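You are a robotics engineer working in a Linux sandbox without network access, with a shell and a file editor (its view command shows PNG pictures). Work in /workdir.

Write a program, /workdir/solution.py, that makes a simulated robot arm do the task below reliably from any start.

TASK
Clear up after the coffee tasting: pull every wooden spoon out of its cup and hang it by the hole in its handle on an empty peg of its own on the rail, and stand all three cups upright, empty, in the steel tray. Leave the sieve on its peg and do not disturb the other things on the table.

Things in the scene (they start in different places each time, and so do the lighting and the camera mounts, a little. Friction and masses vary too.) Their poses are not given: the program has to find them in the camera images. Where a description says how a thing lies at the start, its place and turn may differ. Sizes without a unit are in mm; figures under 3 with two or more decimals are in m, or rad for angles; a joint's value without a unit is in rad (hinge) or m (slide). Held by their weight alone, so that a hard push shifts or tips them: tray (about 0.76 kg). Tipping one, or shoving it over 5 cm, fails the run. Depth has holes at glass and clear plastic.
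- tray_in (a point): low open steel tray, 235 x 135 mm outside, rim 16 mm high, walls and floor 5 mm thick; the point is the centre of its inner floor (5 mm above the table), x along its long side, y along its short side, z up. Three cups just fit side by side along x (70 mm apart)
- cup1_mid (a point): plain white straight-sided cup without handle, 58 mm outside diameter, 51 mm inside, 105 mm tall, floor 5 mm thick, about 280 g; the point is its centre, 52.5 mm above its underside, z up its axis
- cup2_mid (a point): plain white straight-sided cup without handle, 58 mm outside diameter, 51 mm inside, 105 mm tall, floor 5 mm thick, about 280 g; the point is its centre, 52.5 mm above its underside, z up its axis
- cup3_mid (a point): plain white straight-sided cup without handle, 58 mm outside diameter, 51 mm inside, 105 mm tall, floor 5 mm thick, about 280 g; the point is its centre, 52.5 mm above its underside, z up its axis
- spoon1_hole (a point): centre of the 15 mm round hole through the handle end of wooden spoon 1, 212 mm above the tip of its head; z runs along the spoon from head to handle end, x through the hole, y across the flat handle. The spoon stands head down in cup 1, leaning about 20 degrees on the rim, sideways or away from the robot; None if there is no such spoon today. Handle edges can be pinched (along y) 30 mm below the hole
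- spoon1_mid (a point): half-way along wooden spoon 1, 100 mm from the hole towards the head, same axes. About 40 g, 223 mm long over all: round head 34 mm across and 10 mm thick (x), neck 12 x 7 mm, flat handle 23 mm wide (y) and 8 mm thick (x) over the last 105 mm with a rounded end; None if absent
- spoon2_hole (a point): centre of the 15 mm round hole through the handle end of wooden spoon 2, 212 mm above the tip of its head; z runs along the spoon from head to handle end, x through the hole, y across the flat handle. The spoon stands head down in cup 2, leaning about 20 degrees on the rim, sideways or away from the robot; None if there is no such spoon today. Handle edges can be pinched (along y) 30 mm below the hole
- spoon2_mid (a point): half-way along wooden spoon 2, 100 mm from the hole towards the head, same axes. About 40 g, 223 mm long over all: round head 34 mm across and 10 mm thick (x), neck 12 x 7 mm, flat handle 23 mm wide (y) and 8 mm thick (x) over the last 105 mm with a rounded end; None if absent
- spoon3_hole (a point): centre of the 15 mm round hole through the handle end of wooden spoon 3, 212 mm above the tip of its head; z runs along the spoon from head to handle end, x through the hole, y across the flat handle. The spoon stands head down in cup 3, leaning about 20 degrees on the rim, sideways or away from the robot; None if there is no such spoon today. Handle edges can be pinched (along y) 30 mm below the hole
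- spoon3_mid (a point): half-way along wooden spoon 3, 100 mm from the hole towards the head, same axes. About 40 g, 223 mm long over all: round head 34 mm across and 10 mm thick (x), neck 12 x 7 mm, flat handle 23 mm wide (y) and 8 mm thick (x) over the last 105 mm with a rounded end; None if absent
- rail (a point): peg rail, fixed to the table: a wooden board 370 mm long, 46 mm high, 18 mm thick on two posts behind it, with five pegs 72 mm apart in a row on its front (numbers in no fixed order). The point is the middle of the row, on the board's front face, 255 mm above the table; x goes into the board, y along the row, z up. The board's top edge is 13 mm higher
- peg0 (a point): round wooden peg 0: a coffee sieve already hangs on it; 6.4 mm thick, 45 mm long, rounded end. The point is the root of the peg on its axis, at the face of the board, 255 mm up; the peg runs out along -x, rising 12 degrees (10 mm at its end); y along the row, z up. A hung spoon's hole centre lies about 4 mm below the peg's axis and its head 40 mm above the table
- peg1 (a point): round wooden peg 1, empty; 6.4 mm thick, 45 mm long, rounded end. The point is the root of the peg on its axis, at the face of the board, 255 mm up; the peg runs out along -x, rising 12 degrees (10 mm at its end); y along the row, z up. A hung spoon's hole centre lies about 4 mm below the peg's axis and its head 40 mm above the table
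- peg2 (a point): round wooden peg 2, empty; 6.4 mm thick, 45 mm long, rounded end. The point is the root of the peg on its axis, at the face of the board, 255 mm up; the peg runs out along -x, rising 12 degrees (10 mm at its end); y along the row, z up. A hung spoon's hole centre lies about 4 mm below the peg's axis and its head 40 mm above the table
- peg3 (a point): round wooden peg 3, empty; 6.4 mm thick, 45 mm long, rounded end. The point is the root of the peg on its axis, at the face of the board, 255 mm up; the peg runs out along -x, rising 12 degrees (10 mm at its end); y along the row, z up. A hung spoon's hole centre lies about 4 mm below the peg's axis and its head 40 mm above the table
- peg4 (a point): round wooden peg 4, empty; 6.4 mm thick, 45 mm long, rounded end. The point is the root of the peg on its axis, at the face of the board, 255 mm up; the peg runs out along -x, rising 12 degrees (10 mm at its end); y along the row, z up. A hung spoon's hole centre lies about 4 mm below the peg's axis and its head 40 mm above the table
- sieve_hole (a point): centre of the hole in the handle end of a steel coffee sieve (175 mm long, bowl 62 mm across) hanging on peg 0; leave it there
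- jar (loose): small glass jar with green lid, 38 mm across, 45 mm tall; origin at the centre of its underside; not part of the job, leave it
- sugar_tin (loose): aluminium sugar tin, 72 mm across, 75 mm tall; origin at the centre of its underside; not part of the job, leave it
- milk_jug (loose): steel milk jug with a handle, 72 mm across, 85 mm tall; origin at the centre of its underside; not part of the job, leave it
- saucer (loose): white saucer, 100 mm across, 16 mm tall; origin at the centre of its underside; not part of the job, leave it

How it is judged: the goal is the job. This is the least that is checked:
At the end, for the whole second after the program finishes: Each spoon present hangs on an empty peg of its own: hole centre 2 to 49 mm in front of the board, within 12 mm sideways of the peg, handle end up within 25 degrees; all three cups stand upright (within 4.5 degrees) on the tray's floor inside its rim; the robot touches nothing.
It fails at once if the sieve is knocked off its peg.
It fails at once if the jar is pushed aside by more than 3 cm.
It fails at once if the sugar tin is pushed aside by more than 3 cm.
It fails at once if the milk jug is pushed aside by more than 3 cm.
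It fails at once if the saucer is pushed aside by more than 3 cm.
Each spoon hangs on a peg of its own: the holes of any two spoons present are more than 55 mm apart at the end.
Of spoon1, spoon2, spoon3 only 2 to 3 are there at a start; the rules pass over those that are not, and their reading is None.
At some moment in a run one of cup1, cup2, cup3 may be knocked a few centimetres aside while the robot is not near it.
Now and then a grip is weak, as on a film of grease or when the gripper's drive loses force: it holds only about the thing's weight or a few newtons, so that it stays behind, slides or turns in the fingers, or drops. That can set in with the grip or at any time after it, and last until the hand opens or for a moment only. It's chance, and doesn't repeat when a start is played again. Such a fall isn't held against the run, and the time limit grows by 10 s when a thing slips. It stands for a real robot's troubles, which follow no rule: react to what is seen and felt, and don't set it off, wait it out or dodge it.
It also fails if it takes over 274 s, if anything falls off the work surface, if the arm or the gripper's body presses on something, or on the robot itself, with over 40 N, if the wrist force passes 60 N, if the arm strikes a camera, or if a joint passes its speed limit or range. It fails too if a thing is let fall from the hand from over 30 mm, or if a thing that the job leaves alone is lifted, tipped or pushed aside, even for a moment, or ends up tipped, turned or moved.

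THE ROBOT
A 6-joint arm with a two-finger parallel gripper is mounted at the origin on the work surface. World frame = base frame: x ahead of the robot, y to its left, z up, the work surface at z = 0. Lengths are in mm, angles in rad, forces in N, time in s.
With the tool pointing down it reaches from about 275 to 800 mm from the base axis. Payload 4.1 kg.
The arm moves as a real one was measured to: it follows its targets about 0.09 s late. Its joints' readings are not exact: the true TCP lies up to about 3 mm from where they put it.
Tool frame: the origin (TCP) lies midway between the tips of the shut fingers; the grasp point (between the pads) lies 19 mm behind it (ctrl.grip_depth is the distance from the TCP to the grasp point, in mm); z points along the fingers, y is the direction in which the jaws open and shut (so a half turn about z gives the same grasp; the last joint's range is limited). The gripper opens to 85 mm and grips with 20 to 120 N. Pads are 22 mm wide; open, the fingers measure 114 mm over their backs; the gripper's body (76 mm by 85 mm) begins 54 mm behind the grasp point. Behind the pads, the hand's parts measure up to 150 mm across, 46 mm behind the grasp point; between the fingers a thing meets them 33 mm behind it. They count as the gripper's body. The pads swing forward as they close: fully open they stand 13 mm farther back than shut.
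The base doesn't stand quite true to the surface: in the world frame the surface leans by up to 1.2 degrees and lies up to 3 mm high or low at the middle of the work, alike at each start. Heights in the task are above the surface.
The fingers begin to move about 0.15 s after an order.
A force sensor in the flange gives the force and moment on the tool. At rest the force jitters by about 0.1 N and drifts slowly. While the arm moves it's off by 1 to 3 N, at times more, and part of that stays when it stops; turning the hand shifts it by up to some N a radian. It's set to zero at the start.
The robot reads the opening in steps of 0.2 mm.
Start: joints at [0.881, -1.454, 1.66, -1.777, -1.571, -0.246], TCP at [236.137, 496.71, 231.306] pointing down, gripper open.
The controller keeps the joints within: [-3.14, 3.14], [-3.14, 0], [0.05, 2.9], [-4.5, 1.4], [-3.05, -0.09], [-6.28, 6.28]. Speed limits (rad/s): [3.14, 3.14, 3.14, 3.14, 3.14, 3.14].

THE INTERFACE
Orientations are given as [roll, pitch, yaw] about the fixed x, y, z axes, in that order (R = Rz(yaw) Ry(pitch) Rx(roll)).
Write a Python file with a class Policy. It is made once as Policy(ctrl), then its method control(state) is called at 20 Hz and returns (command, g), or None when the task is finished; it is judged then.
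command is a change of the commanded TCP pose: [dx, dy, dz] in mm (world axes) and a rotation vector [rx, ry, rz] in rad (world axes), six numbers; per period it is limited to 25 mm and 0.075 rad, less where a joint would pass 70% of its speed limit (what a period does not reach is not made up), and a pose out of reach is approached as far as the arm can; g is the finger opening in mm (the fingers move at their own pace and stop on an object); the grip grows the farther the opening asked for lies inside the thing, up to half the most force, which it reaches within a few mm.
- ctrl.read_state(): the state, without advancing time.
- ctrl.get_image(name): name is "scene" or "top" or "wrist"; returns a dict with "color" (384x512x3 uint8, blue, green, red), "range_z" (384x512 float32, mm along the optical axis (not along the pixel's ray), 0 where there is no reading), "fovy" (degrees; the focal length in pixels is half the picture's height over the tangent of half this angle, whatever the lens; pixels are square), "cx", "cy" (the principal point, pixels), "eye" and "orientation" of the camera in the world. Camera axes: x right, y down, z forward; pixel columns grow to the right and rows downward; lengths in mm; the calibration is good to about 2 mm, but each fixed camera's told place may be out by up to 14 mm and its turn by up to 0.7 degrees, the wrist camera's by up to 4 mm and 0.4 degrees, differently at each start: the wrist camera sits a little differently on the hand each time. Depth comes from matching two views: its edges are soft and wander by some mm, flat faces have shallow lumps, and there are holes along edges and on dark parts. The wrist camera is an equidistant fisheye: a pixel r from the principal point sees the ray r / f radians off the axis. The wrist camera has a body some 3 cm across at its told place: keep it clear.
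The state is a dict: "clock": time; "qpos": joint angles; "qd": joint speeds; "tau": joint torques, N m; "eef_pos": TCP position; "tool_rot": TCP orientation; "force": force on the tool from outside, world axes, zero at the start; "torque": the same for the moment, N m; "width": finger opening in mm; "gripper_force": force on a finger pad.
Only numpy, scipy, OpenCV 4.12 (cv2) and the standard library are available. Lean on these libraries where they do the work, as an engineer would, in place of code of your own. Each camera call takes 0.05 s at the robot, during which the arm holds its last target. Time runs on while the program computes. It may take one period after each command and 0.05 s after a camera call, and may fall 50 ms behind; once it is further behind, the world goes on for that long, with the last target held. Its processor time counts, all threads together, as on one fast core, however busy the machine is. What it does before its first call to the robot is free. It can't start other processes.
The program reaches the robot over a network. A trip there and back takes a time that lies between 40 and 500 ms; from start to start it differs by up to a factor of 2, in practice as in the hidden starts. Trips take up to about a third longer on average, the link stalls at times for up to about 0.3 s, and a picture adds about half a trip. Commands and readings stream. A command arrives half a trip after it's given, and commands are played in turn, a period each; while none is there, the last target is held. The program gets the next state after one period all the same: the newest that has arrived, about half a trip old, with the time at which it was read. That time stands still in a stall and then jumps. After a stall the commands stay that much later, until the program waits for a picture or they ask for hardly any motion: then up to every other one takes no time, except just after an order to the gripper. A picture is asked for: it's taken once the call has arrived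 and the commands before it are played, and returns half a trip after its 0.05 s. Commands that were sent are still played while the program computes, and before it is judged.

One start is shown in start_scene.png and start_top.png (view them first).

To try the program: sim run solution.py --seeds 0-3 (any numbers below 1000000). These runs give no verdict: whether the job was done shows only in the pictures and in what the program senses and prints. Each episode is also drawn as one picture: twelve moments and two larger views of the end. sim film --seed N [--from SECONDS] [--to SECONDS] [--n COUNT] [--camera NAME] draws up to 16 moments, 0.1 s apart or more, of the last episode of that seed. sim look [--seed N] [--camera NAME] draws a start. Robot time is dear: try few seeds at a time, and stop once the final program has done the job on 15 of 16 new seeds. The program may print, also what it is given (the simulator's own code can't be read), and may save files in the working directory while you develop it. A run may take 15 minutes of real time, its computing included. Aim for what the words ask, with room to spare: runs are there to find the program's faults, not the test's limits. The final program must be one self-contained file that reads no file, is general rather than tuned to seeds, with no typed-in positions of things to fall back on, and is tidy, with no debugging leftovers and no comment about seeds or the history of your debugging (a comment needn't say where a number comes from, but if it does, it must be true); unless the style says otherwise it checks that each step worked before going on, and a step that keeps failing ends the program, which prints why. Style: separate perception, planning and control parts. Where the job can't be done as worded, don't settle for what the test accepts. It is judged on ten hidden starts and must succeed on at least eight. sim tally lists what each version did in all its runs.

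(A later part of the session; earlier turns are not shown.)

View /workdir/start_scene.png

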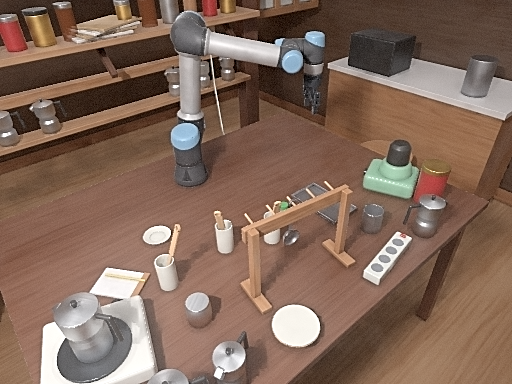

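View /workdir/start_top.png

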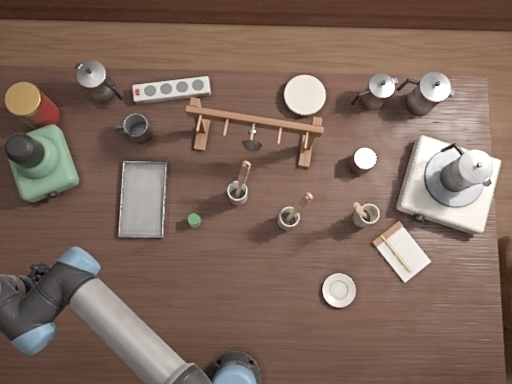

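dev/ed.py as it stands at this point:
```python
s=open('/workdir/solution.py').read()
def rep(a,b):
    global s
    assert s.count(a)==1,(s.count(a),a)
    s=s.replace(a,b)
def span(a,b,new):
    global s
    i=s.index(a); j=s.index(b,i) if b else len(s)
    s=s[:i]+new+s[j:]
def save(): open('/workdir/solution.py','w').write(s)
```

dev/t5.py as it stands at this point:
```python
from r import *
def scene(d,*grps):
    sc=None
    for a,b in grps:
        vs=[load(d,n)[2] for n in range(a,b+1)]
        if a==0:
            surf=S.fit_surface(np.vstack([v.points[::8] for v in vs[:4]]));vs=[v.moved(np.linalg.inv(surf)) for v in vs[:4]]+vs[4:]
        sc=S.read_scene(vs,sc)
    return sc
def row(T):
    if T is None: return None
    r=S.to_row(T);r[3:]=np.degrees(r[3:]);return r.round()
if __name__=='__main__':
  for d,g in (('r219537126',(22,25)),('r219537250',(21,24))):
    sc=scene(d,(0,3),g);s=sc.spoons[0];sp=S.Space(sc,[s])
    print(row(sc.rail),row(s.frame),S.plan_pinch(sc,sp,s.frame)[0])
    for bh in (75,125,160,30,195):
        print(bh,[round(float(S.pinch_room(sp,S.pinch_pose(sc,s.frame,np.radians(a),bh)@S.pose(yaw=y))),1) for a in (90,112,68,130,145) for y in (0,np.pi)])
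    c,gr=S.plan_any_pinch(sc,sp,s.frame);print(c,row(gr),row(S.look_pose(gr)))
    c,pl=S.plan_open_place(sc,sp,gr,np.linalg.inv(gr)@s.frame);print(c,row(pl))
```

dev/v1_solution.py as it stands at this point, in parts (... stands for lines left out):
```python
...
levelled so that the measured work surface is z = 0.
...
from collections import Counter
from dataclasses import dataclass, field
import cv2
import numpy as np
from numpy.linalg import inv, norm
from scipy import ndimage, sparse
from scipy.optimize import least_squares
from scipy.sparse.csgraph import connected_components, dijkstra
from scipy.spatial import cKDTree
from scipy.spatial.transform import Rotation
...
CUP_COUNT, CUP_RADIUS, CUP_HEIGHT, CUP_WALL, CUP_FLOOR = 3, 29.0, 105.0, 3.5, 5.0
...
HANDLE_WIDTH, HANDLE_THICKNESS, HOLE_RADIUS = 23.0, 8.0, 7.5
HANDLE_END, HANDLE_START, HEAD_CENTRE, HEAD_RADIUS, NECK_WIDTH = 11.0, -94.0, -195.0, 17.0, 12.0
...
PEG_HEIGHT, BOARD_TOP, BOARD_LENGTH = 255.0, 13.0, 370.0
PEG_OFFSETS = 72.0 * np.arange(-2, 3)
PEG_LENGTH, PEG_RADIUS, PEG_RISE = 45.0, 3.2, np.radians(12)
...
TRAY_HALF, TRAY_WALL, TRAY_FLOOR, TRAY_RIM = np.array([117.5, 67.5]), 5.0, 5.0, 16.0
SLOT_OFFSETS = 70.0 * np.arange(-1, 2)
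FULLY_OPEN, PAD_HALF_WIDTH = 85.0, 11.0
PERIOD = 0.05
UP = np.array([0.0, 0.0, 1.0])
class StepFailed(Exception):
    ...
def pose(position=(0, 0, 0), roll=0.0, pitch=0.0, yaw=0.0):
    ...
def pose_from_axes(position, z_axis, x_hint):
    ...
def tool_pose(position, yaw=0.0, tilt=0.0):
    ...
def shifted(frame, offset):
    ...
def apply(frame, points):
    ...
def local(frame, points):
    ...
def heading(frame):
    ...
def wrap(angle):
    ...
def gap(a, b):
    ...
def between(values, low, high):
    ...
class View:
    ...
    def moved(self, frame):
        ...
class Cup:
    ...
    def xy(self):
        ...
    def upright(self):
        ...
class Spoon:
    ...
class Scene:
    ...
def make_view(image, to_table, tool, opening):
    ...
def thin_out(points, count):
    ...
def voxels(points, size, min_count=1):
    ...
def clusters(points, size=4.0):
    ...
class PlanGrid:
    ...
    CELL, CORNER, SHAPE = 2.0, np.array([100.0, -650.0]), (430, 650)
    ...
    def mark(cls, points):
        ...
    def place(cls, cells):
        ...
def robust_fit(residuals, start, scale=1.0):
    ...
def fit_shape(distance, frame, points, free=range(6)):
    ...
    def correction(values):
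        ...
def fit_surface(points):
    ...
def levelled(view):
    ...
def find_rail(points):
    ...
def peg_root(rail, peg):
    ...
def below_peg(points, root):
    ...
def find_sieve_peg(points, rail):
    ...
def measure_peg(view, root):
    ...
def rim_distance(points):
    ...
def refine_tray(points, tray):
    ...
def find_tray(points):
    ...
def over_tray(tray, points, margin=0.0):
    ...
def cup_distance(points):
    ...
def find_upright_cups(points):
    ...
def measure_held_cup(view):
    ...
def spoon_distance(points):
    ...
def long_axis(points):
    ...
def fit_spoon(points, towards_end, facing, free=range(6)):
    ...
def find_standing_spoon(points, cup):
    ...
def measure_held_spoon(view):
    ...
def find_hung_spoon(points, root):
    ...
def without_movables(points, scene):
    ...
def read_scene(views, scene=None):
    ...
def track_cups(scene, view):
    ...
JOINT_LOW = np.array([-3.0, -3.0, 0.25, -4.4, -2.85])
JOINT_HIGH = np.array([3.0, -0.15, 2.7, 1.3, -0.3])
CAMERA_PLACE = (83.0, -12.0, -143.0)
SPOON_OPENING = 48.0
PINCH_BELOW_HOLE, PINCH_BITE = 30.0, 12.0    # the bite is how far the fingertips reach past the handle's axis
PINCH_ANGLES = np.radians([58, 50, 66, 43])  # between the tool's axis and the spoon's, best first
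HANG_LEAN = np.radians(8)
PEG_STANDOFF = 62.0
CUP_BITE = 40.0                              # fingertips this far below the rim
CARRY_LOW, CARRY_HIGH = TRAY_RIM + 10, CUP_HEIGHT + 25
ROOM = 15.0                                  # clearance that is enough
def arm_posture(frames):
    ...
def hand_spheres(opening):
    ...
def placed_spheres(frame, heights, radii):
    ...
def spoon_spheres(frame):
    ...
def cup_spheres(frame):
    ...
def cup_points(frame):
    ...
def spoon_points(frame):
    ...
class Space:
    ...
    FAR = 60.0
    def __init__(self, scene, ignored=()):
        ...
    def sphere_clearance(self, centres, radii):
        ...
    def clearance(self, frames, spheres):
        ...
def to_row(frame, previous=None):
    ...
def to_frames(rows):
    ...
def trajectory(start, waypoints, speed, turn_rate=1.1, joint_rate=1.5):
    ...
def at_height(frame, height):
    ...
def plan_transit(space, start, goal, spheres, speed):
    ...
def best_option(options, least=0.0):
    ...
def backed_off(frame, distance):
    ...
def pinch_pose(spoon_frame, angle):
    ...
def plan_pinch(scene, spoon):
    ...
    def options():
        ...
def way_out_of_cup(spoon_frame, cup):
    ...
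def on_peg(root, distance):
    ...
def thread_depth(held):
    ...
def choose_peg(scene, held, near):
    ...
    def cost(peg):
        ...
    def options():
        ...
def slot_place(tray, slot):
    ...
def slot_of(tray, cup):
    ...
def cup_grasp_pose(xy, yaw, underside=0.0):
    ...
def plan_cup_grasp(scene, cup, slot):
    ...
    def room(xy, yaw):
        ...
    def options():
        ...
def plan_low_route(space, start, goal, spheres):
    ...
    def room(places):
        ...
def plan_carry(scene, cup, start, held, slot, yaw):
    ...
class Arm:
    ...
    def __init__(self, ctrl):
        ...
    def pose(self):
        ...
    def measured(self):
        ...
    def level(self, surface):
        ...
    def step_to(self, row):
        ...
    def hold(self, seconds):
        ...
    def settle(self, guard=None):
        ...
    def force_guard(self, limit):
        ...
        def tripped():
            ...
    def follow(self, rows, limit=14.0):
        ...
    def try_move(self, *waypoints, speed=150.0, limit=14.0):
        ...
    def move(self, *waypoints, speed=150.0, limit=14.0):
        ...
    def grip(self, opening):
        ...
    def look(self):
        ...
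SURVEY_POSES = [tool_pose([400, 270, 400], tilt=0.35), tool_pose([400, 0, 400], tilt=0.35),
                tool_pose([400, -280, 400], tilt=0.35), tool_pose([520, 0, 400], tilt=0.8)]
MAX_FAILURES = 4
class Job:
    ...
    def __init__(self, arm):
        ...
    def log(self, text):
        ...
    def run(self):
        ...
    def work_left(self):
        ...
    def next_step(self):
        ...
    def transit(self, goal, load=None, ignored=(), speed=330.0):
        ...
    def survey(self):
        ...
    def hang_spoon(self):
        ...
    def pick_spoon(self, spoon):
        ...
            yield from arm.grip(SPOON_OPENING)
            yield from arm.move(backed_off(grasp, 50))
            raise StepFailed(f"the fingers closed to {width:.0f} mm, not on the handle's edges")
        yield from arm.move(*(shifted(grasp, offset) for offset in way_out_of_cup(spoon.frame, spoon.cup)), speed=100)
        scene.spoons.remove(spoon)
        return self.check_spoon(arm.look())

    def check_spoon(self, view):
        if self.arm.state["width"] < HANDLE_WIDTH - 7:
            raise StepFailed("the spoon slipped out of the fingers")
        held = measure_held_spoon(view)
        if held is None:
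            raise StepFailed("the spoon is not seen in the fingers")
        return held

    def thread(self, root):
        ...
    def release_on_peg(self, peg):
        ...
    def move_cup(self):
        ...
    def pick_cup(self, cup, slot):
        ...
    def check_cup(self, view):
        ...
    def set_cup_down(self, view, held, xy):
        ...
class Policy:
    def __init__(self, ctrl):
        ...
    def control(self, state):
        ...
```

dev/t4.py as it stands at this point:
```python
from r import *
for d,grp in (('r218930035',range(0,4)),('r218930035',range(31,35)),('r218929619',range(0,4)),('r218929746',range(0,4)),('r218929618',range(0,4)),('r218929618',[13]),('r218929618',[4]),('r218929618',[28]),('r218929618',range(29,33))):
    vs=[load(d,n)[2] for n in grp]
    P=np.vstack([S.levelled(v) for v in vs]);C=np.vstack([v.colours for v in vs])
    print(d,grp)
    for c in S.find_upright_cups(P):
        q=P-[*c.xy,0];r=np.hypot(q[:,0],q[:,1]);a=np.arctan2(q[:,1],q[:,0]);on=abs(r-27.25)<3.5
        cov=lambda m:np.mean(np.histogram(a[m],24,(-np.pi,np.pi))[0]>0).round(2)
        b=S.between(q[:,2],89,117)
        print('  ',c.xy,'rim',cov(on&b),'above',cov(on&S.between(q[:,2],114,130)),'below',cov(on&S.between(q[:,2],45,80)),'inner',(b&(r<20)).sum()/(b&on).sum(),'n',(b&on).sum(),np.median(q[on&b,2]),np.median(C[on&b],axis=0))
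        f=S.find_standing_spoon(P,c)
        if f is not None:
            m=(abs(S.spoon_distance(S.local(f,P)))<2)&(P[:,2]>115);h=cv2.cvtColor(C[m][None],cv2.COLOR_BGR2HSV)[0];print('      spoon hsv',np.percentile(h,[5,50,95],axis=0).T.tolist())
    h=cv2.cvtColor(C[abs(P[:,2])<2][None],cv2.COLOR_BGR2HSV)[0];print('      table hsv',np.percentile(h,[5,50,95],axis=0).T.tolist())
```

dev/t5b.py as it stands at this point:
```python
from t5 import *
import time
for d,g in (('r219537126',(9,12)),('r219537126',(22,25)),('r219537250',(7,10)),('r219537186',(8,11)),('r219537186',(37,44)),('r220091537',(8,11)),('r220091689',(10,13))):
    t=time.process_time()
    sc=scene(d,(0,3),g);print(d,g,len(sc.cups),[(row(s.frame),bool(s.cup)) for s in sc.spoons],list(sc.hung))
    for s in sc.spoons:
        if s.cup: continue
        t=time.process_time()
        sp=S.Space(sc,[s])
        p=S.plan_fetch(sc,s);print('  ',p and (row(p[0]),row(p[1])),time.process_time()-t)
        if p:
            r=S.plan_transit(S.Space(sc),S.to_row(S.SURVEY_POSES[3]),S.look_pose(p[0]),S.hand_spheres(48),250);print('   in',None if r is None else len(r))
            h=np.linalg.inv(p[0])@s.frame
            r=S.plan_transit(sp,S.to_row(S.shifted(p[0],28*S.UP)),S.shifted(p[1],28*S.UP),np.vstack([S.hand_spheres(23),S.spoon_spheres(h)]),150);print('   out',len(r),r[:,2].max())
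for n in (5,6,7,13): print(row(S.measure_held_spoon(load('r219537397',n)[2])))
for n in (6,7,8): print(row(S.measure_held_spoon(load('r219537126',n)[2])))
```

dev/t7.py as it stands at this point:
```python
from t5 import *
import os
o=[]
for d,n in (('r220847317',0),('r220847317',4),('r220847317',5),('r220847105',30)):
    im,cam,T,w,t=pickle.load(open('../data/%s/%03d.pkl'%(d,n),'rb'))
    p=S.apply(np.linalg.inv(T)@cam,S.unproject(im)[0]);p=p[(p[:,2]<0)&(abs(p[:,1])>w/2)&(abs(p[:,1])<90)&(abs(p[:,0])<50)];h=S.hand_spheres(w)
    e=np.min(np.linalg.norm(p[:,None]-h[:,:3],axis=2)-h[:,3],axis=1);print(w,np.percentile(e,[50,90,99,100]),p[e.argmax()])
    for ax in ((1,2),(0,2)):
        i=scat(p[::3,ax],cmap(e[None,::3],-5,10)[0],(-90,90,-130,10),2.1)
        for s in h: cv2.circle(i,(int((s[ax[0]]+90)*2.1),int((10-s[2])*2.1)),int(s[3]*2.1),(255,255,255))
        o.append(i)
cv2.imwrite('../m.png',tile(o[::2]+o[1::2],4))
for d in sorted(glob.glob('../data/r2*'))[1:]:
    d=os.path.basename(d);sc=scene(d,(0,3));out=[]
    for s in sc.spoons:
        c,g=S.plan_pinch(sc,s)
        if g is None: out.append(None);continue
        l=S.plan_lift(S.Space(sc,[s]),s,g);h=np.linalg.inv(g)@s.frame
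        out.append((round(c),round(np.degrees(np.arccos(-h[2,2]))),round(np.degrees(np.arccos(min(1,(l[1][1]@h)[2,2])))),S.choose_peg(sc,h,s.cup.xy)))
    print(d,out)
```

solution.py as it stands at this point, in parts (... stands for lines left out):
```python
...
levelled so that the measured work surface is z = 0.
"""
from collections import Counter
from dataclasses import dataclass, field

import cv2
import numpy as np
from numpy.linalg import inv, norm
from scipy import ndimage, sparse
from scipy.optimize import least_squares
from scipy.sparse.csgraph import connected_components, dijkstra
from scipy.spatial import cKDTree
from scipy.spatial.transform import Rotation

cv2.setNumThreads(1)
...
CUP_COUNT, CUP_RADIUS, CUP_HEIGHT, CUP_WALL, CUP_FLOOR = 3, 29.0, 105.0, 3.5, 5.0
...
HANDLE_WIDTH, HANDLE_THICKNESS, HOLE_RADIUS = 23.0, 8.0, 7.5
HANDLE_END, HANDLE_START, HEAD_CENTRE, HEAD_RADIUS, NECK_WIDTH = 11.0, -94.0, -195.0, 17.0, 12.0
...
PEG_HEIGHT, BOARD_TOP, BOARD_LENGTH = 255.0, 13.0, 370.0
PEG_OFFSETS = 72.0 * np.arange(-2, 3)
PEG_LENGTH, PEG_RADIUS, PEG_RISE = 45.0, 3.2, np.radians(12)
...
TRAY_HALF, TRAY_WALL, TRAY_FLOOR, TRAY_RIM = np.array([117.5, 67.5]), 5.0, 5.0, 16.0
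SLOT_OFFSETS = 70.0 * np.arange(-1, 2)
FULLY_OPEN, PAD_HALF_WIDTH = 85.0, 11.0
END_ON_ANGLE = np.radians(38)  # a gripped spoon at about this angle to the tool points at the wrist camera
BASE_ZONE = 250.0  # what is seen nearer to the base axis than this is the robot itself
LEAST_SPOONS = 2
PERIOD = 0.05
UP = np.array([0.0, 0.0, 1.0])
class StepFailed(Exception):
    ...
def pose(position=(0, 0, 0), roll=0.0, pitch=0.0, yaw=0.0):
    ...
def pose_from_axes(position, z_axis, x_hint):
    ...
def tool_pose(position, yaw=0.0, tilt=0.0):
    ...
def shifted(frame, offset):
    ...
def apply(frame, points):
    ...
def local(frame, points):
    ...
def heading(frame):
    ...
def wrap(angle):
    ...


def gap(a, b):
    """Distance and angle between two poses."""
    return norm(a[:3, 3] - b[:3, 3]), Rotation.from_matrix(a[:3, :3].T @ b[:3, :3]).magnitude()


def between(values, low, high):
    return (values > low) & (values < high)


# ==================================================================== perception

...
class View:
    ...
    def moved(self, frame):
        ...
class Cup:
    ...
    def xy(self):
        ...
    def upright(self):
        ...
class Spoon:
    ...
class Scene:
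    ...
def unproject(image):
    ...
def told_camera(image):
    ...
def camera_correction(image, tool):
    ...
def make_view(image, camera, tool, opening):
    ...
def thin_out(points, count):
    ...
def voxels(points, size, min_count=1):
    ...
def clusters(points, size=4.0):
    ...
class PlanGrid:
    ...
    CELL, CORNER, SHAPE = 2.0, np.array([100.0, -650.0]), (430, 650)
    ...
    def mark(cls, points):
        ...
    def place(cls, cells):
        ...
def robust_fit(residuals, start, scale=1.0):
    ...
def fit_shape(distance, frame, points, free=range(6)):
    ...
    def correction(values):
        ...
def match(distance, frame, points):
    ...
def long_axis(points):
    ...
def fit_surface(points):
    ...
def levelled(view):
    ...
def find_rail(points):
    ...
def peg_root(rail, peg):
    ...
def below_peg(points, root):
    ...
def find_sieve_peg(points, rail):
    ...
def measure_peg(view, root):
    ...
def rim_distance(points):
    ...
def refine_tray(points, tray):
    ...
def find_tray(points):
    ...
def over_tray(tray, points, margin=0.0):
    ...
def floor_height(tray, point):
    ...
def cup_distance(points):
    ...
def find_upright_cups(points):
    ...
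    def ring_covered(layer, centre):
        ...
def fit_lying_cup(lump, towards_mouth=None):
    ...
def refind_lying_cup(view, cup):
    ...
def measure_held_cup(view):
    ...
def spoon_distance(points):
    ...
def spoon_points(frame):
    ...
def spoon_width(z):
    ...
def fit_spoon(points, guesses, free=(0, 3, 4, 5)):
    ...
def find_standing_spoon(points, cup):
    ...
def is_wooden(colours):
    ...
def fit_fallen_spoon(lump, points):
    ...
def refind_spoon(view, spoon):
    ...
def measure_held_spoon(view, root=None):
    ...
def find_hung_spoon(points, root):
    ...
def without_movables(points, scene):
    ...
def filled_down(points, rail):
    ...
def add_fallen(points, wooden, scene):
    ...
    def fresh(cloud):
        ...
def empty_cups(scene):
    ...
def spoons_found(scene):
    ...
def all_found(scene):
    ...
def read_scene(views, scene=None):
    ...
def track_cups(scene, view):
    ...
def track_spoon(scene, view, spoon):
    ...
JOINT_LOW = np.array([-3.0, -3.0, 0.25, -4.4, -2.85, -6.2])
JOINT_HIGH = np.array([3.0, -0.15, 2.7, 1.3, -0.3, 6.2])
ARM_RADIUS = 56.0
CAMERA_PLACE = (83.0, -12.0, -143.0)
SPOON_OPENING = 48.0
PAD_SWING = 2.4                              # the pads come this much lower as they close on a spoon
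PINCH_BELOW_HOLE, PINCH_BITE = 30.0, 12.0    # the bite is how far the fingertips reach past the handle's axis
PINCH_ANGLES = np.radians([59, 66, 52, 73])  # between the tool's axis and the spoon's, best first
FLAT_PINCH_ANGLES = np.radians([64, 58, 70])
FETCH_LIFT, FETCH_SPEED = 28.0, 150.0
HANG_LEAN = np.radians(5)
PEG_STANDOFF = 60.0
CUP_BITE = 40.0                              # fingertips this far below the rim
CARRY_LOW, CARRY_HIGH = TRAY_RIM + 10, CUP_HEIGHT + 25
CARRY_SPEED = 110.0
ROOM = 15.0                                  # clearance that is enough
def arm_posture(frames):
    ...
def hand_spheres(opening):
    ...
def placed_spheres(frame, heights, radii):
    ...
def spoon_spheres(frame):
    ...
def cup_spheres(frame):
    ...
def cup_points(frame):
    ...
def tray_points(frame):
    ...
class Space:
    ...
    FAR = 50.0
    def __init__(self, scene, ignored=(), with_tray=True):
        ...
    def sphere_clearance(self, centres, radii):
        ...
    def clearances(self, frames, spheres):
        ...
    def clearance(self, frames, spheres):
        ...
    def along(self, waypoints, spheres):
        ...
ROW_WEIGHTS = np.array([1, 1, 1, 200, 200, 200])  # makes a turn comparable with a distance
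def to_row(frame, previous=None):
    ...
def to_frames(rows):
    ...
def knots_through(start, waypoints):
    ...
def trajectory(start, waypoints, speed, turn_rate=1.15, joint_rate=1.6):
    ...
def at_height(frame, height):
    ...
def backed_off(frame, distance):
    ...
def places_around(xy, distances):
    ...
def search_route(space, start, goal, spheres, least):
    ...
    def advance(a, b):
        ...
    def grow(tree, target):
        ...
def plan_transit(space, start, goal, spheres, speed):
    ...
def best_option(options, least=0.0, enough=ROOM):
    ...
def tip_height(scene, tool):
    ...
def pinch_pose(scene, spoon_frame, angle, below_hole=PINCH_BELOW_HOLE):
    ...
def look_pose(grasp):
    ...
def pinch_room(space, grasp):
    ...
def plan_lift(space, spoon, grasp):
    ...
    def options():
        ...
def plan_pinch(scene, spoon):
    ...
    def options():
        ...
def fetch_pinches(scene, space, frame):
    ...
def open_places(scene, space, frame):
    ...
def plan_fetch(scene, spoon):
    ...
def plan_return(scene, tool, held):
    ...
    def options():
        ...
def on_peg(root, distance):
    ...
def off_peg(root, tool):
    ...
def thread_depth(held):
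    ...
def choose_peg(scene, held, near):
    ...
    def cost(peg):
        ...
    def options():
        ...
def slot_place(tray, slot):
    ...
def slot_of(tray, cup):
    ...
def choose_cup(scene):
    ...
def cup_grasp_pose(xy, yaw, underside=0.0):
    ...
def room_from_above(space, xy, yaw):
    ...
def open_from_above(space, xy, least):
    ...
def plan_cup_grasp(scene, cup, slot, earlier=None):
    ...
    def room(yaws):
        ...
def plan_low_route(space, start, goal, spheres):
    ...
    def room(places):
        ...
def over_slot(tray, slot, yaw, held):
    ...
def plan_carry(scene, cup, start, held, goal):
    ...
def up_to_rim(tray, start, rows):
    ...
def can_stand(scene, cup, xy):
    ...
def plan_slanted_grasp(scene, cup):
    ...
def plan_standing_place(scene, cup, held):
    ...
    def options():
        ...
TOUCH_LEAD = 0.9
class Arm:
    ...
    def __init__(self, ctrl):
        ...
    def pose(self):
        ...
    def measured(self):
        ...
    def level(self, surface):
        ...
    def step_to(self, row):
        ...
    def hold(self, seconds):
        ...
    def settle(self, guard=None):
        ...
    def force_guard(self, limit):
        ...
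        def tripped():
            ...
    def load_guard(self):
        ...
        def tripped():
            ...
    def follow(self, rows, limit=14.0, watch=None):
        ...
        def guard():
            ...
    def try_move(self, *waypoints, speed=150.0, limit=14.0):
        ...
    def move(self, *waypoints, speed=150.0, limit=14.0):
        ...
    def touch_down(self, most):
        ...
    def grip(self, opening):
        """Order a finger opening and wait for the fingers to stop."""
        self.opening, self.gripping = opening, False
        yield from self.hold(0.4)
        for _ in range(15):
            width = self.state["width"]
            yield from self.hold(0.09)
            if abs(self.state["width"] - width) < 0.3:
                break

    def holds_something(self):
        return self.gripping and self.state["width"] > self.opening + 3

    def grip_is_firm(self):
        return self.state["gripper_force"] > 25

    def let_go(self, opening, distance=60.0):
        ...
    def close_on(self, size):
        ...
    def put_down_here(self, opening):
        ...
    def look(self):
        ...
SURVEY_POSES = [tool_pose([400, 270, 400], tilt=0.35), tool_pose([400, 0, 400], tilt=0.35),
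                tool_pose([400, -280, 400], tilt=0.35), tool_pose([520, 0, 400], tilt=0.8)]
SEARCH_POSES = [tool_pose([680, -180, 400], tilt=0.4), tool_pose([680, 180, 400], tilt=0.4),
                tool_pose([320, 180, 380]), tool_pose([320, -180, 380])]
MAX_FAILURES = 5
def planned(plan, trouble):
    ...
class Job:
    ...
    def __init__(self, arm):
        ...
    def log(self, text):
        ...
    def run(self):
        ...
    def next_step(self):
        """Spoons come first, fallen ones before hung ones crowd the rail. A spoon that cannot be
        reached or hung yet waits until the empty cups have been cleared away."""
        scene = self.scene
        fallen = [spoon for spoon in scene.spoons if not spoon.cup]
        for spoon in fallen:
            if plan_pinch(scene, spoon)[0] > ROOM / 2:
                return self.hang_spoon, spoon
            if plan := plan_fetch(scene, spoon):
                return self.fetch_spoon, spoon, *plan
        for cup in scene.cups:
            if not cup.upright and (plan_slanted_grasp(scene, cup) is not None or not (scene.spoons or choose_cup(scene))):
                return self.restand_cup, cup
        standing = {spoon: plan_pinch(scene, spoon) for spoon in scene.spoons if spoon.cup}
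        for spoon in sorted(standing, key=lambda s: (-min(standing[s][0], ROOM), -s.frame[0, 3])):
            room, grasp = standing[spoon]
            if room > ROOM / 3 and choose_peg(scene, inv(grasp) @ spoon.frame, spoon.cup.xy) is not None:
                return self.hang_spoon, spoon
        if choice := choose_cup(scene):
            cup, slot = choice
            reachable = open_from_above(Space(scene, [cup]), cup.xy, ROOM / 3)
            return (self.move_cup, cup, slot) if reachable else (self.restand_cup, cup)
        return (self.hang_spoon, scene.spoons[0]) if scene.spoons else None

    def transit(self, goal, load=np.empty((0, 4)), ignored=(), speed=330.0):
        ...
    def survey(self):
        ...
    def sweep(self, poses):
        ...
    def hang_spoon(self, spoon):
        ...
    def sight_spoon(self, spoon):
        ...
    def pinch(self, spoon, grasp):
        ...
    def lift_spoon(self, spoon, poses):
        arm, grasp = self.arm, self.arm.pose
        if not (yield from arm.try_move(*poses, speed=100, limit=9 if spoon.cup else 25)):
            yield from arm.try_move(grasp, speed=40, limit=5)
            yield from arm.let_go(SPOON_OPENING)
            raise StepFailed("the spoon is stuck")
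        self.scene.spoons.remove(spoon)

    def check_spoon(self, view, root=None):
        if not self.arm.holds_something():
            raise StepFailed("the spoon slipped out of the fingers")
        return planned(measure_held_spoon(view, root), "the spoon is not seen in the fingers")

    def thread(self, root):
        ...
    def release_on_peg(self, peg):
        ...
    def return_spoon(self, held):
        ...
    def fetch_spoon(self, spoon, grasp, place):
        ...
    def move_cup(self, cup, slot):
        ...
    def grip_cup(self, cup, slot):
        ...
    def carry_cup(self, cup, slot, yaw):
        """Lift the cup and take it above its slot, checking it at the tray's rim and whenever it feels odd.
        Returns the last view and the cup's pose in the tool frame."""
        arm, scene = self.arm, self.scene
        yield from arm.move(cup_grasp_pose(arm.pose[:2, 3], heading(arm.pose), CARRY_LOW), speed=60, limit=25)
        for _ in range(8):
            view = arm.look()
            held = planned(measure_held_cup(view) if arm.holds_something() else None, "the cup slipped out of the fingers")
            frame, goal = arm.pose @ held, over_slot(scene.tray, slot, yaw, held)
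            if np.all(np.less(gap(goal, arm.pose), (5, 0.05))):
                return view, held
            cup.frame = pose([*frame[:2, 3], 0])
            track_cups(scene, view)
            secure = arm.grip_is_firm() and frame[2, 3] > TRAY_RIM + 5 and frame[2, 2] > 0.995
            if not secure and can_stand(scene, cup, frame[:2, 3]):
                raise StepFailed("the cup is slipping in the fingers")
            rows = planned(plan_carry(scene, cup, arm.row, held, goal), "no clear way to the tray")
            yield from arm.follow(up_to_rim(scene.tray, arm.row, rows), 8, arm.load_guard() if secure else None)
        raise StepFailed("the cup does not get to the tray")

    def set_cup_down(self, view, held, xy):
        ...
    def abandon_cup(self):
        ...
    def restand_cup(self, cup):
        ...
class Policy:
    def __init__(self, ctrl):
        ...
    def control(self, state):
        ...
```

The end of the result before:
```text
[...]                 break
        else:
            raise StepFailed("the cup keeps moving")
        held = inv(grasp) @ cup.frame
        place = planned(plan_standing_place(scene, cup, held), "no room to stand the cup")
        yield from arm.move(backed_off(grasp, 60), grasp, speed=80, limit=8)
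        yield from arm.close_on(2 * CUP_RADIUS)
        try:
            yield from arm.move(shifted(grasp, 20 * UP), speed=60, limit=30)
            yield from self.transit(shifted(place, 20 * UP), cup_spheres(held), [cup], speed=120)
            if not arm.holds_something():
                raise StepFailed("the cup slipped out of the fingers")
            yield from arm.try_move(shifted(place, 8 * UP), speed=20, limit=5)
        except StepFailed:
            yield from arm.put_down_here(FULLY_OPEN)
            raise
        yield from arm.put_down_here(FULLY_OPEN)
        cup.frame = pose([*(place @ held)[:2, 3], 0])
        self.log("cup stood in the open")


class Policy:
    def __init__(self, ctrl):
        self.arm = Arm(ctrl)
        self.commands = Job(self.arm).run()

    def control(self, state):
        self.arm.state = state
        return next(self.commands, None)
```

```bash
cd /workdir/dev; python3 - <<'E'
from ed import *
rep("from scipy import ndimage, sparse","from scipy import sparse")
span('''        """Order a finger opening''','    def holds_something','''        """Order a finger opening and wait until the fingers have moved and stopped."""
        before, self.opening, self.gripping = self.state["width"], opening, False
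        yield from self.hold(0.25)
        for _ in range(20):
            width = self.state["width"]
            yield from self.hold(0.09)
            arrived = abs(width - opening) < 1.5 or (opening < before and before - width > 2)
            if arrived and abs(self.state["width"] - width) < 0.3:
                break

''')
rep('''        yield from arm.move(cup_grasp_pose(arm.pose[:2, 3], heading(arm.pose), CARRY_LOW), speed=60, limit=25)
''','''        gripped = planned(measure_held_cup(arm.look()), "the cup is not seen in the fingers")
        yield from arm.move(cup_grasp_pose(arm.pose[:2, 3], heading(arm.pose), CARRY_LOW), speed=60, limit=25)
''')
rep("secure = arm.grip_is_firm() and frame[2, 3] > TRAY_RIM + 5 and frame[2, 2] > 0.995","secure = arm.grip_is_firm() and is_near(held, gripped, 5, 0.08)")
rep('''def between(values''','''def is_near(a, b, distance, angle):
    return np.all(np.less(gap(a, b), (distance, angle)))


def between(values''')
import ed,re
ed.s=re.sub(r'np\.all\(np\.less\(gap\((.*)\), \(([\d.]+), ([\d.]+)\)\)\)',r'is_near(\1, \2, \3)',ed.s)
rep("def check_spoon(self, view, root=None):","def check_spoon(self, view):")
rep('planned(measure_held_spoon(view, root), "the spoon is not','planned(measure_held_spoon(view), "the spoon is not')
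ed.s=ed.s.replace('planned(','required(').replace('''def required(plan, trouble):
    if plan is None:
        raise StepFailed(trouble)
    return plan''','''def required(value, trouble):
    if value is None:
        raise StepFailed(trouble)
    return value''')
save()
E
grep -n "is_near" ../solution.py; cat > t8.py <<'E'
from t5 import *
import os,copy
from multiprocessing import Pool
ds=['r218929618','r218929619','r218929746','r218930035','r219537126','r219537186','r219537250','r219537397','r220847099','r220847317','r221314136','r221313972']
def f(d):
    sc0=scene(d,(0,3));out=[];n=0
    for i in range(3):
        for a in range(0,360,45):
            sc=copy.deepcopy(sc0);c=sc.cups[i];v=np.array([50*np.cos(np.radians(a)),50*np.sin(np.radians(a)),0])
            c.frame=S.shifted(c.frame,v)
            for s in sc.spoons:
                if s.cup is c: s.frame=S.shifted(s.frame,v)
            if S.Space(sc,[c]+sc.spoons).sphere_clearance(np.array([[*c.xy,20],[*c.xy,70]]),29.)<2: continue
            n+=1;j=S.Job(None);j.scene=sc;seq=[]
            for _ in range(10):
                st=j.next_step()
                if st is None: break
                name=st[0].__name__
                if name=='hang_spoon':
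                    s=st[1];r,g=S.plan_pinch(sc,s)
                    if g is None: seq.append('NOPINCH');break
                    sc.spoons.remove(s);h=np.linalg.inv(g)@s.frame;p=S.choose_peg(sc,h,s.cup.xy)
                    if p is None: seq.append('NOPEG');break
                    sph=np.vstack([S.hand_spheres(23),S.spoon_spheres(h)]);l=S.plan_lift(S.Space(sc),s,g)[1]
                    if S.plan_transit(S.Space(sc),S.to_row(l[-1]),S.on_peg(S.peg_root(sc.rail,p),60)@np.linalg.inv(h),sph,250) is None: seq.append('NOWAY');break
                    sc.hung[p]=S.peg_root(sc.rail,p)@S.pose([-25,0,0]);seq.append('s%d'%r if r<10 else 's')
                elif name=='move_cup':
                    cu,sl=st[1:];y=S.plan_cup_grasp(sc,cu,sl)
                    if y is None: seq.append('NOCUP');break
                    h=S.pose([0,0,65],np.pi);rows=S.plan_carry(sc,cu,S.to_row(S.cup_grasp_pose(cu.xy,y[0],26)),h,S.over_slot(sc.tray,sl,y[1],h))
                    if rows is None: seq.append('NOCARRY');break
                    seq.append('c' if rows[:,2].max()<100 else 'cHIGH');cu.frame=S.pose([*S.slot_place(sc.tray,sl),0])
                else:
                    cu=st[1];g=S.plan_slanted_grasp(sc,cu)
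                    if g is None: seq.append('NOSLANT');break
                    h=np.linalg.inv(g)@cu.frame;p=S.plan_standing_place(sc,cu,h)
                    if p is None: seq.append('NOPLACE');break
                    for s in sc.spoons:
                        if s.cup is cu: s.frame=p@np.linalg.inv(g)@s.frame
                    cu.frame=S.pose([*(p@h)[:2,3],0]);seq.append('R')
            if any(len(x)>1 or x=='R' for x in seq): out.append((i,a,int(-S.local(sc.rail,sc0.cups[i].frame[:3,3]+v)[0]),' '.join(seq)))
    return d,n,out
for d,n,out in Pool(4).imap(f,ds):
    print(d,n)
    for o in out: print('    ',o)
E
time OMP_NUM_THREADS=1 python3 t8.py
```

```text
94:def is_near(a, b, distance, angle):
1552:            if is_near(look_pose(grasp), arm.pose, 20, 0.3):
1590:            if is_near(lined_up, arm.pose, 2.5, 0.05):
1690:            if is_near(cup_grasp_pose(cup.xy, yaws[0], 120), arm.pose, 15, 0.1):
1709:            if is_near(goal, arm.pose, 5, 0.05):
1713:            secure = arm.grip_is_firm() and is_near(held, gripped, 5, 0.08)
1756:            if is_near(backed_off(grasp, 90), arm.pose, 20, 0.25):
r218929618 24
     (2, 0, 69, 's s7 c c c')
     (2, 45, 86, 's c c s2 c')
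r218929619 23
     (0, 0, 87, 's s R c c c')
r218929746 24
r218930035 24
r219537126 23
r219537186 22
     (2, 45, 89, 's s c NOCARRY')
r219537250 24
r219537397 23
r220847099 23
r220847317 21
     (1, 45, 65, 's c c NOPINCH')
     (2, 0, 66, 's c c s3 R c')
     (2, 45, 85, 's s R c c c')
     (2, 315, 75, 's R c c s2 R c')
r221314136 22
r221313972 24

real	2m5.368s
user	7m54.581s
sys	0m0.782s
```

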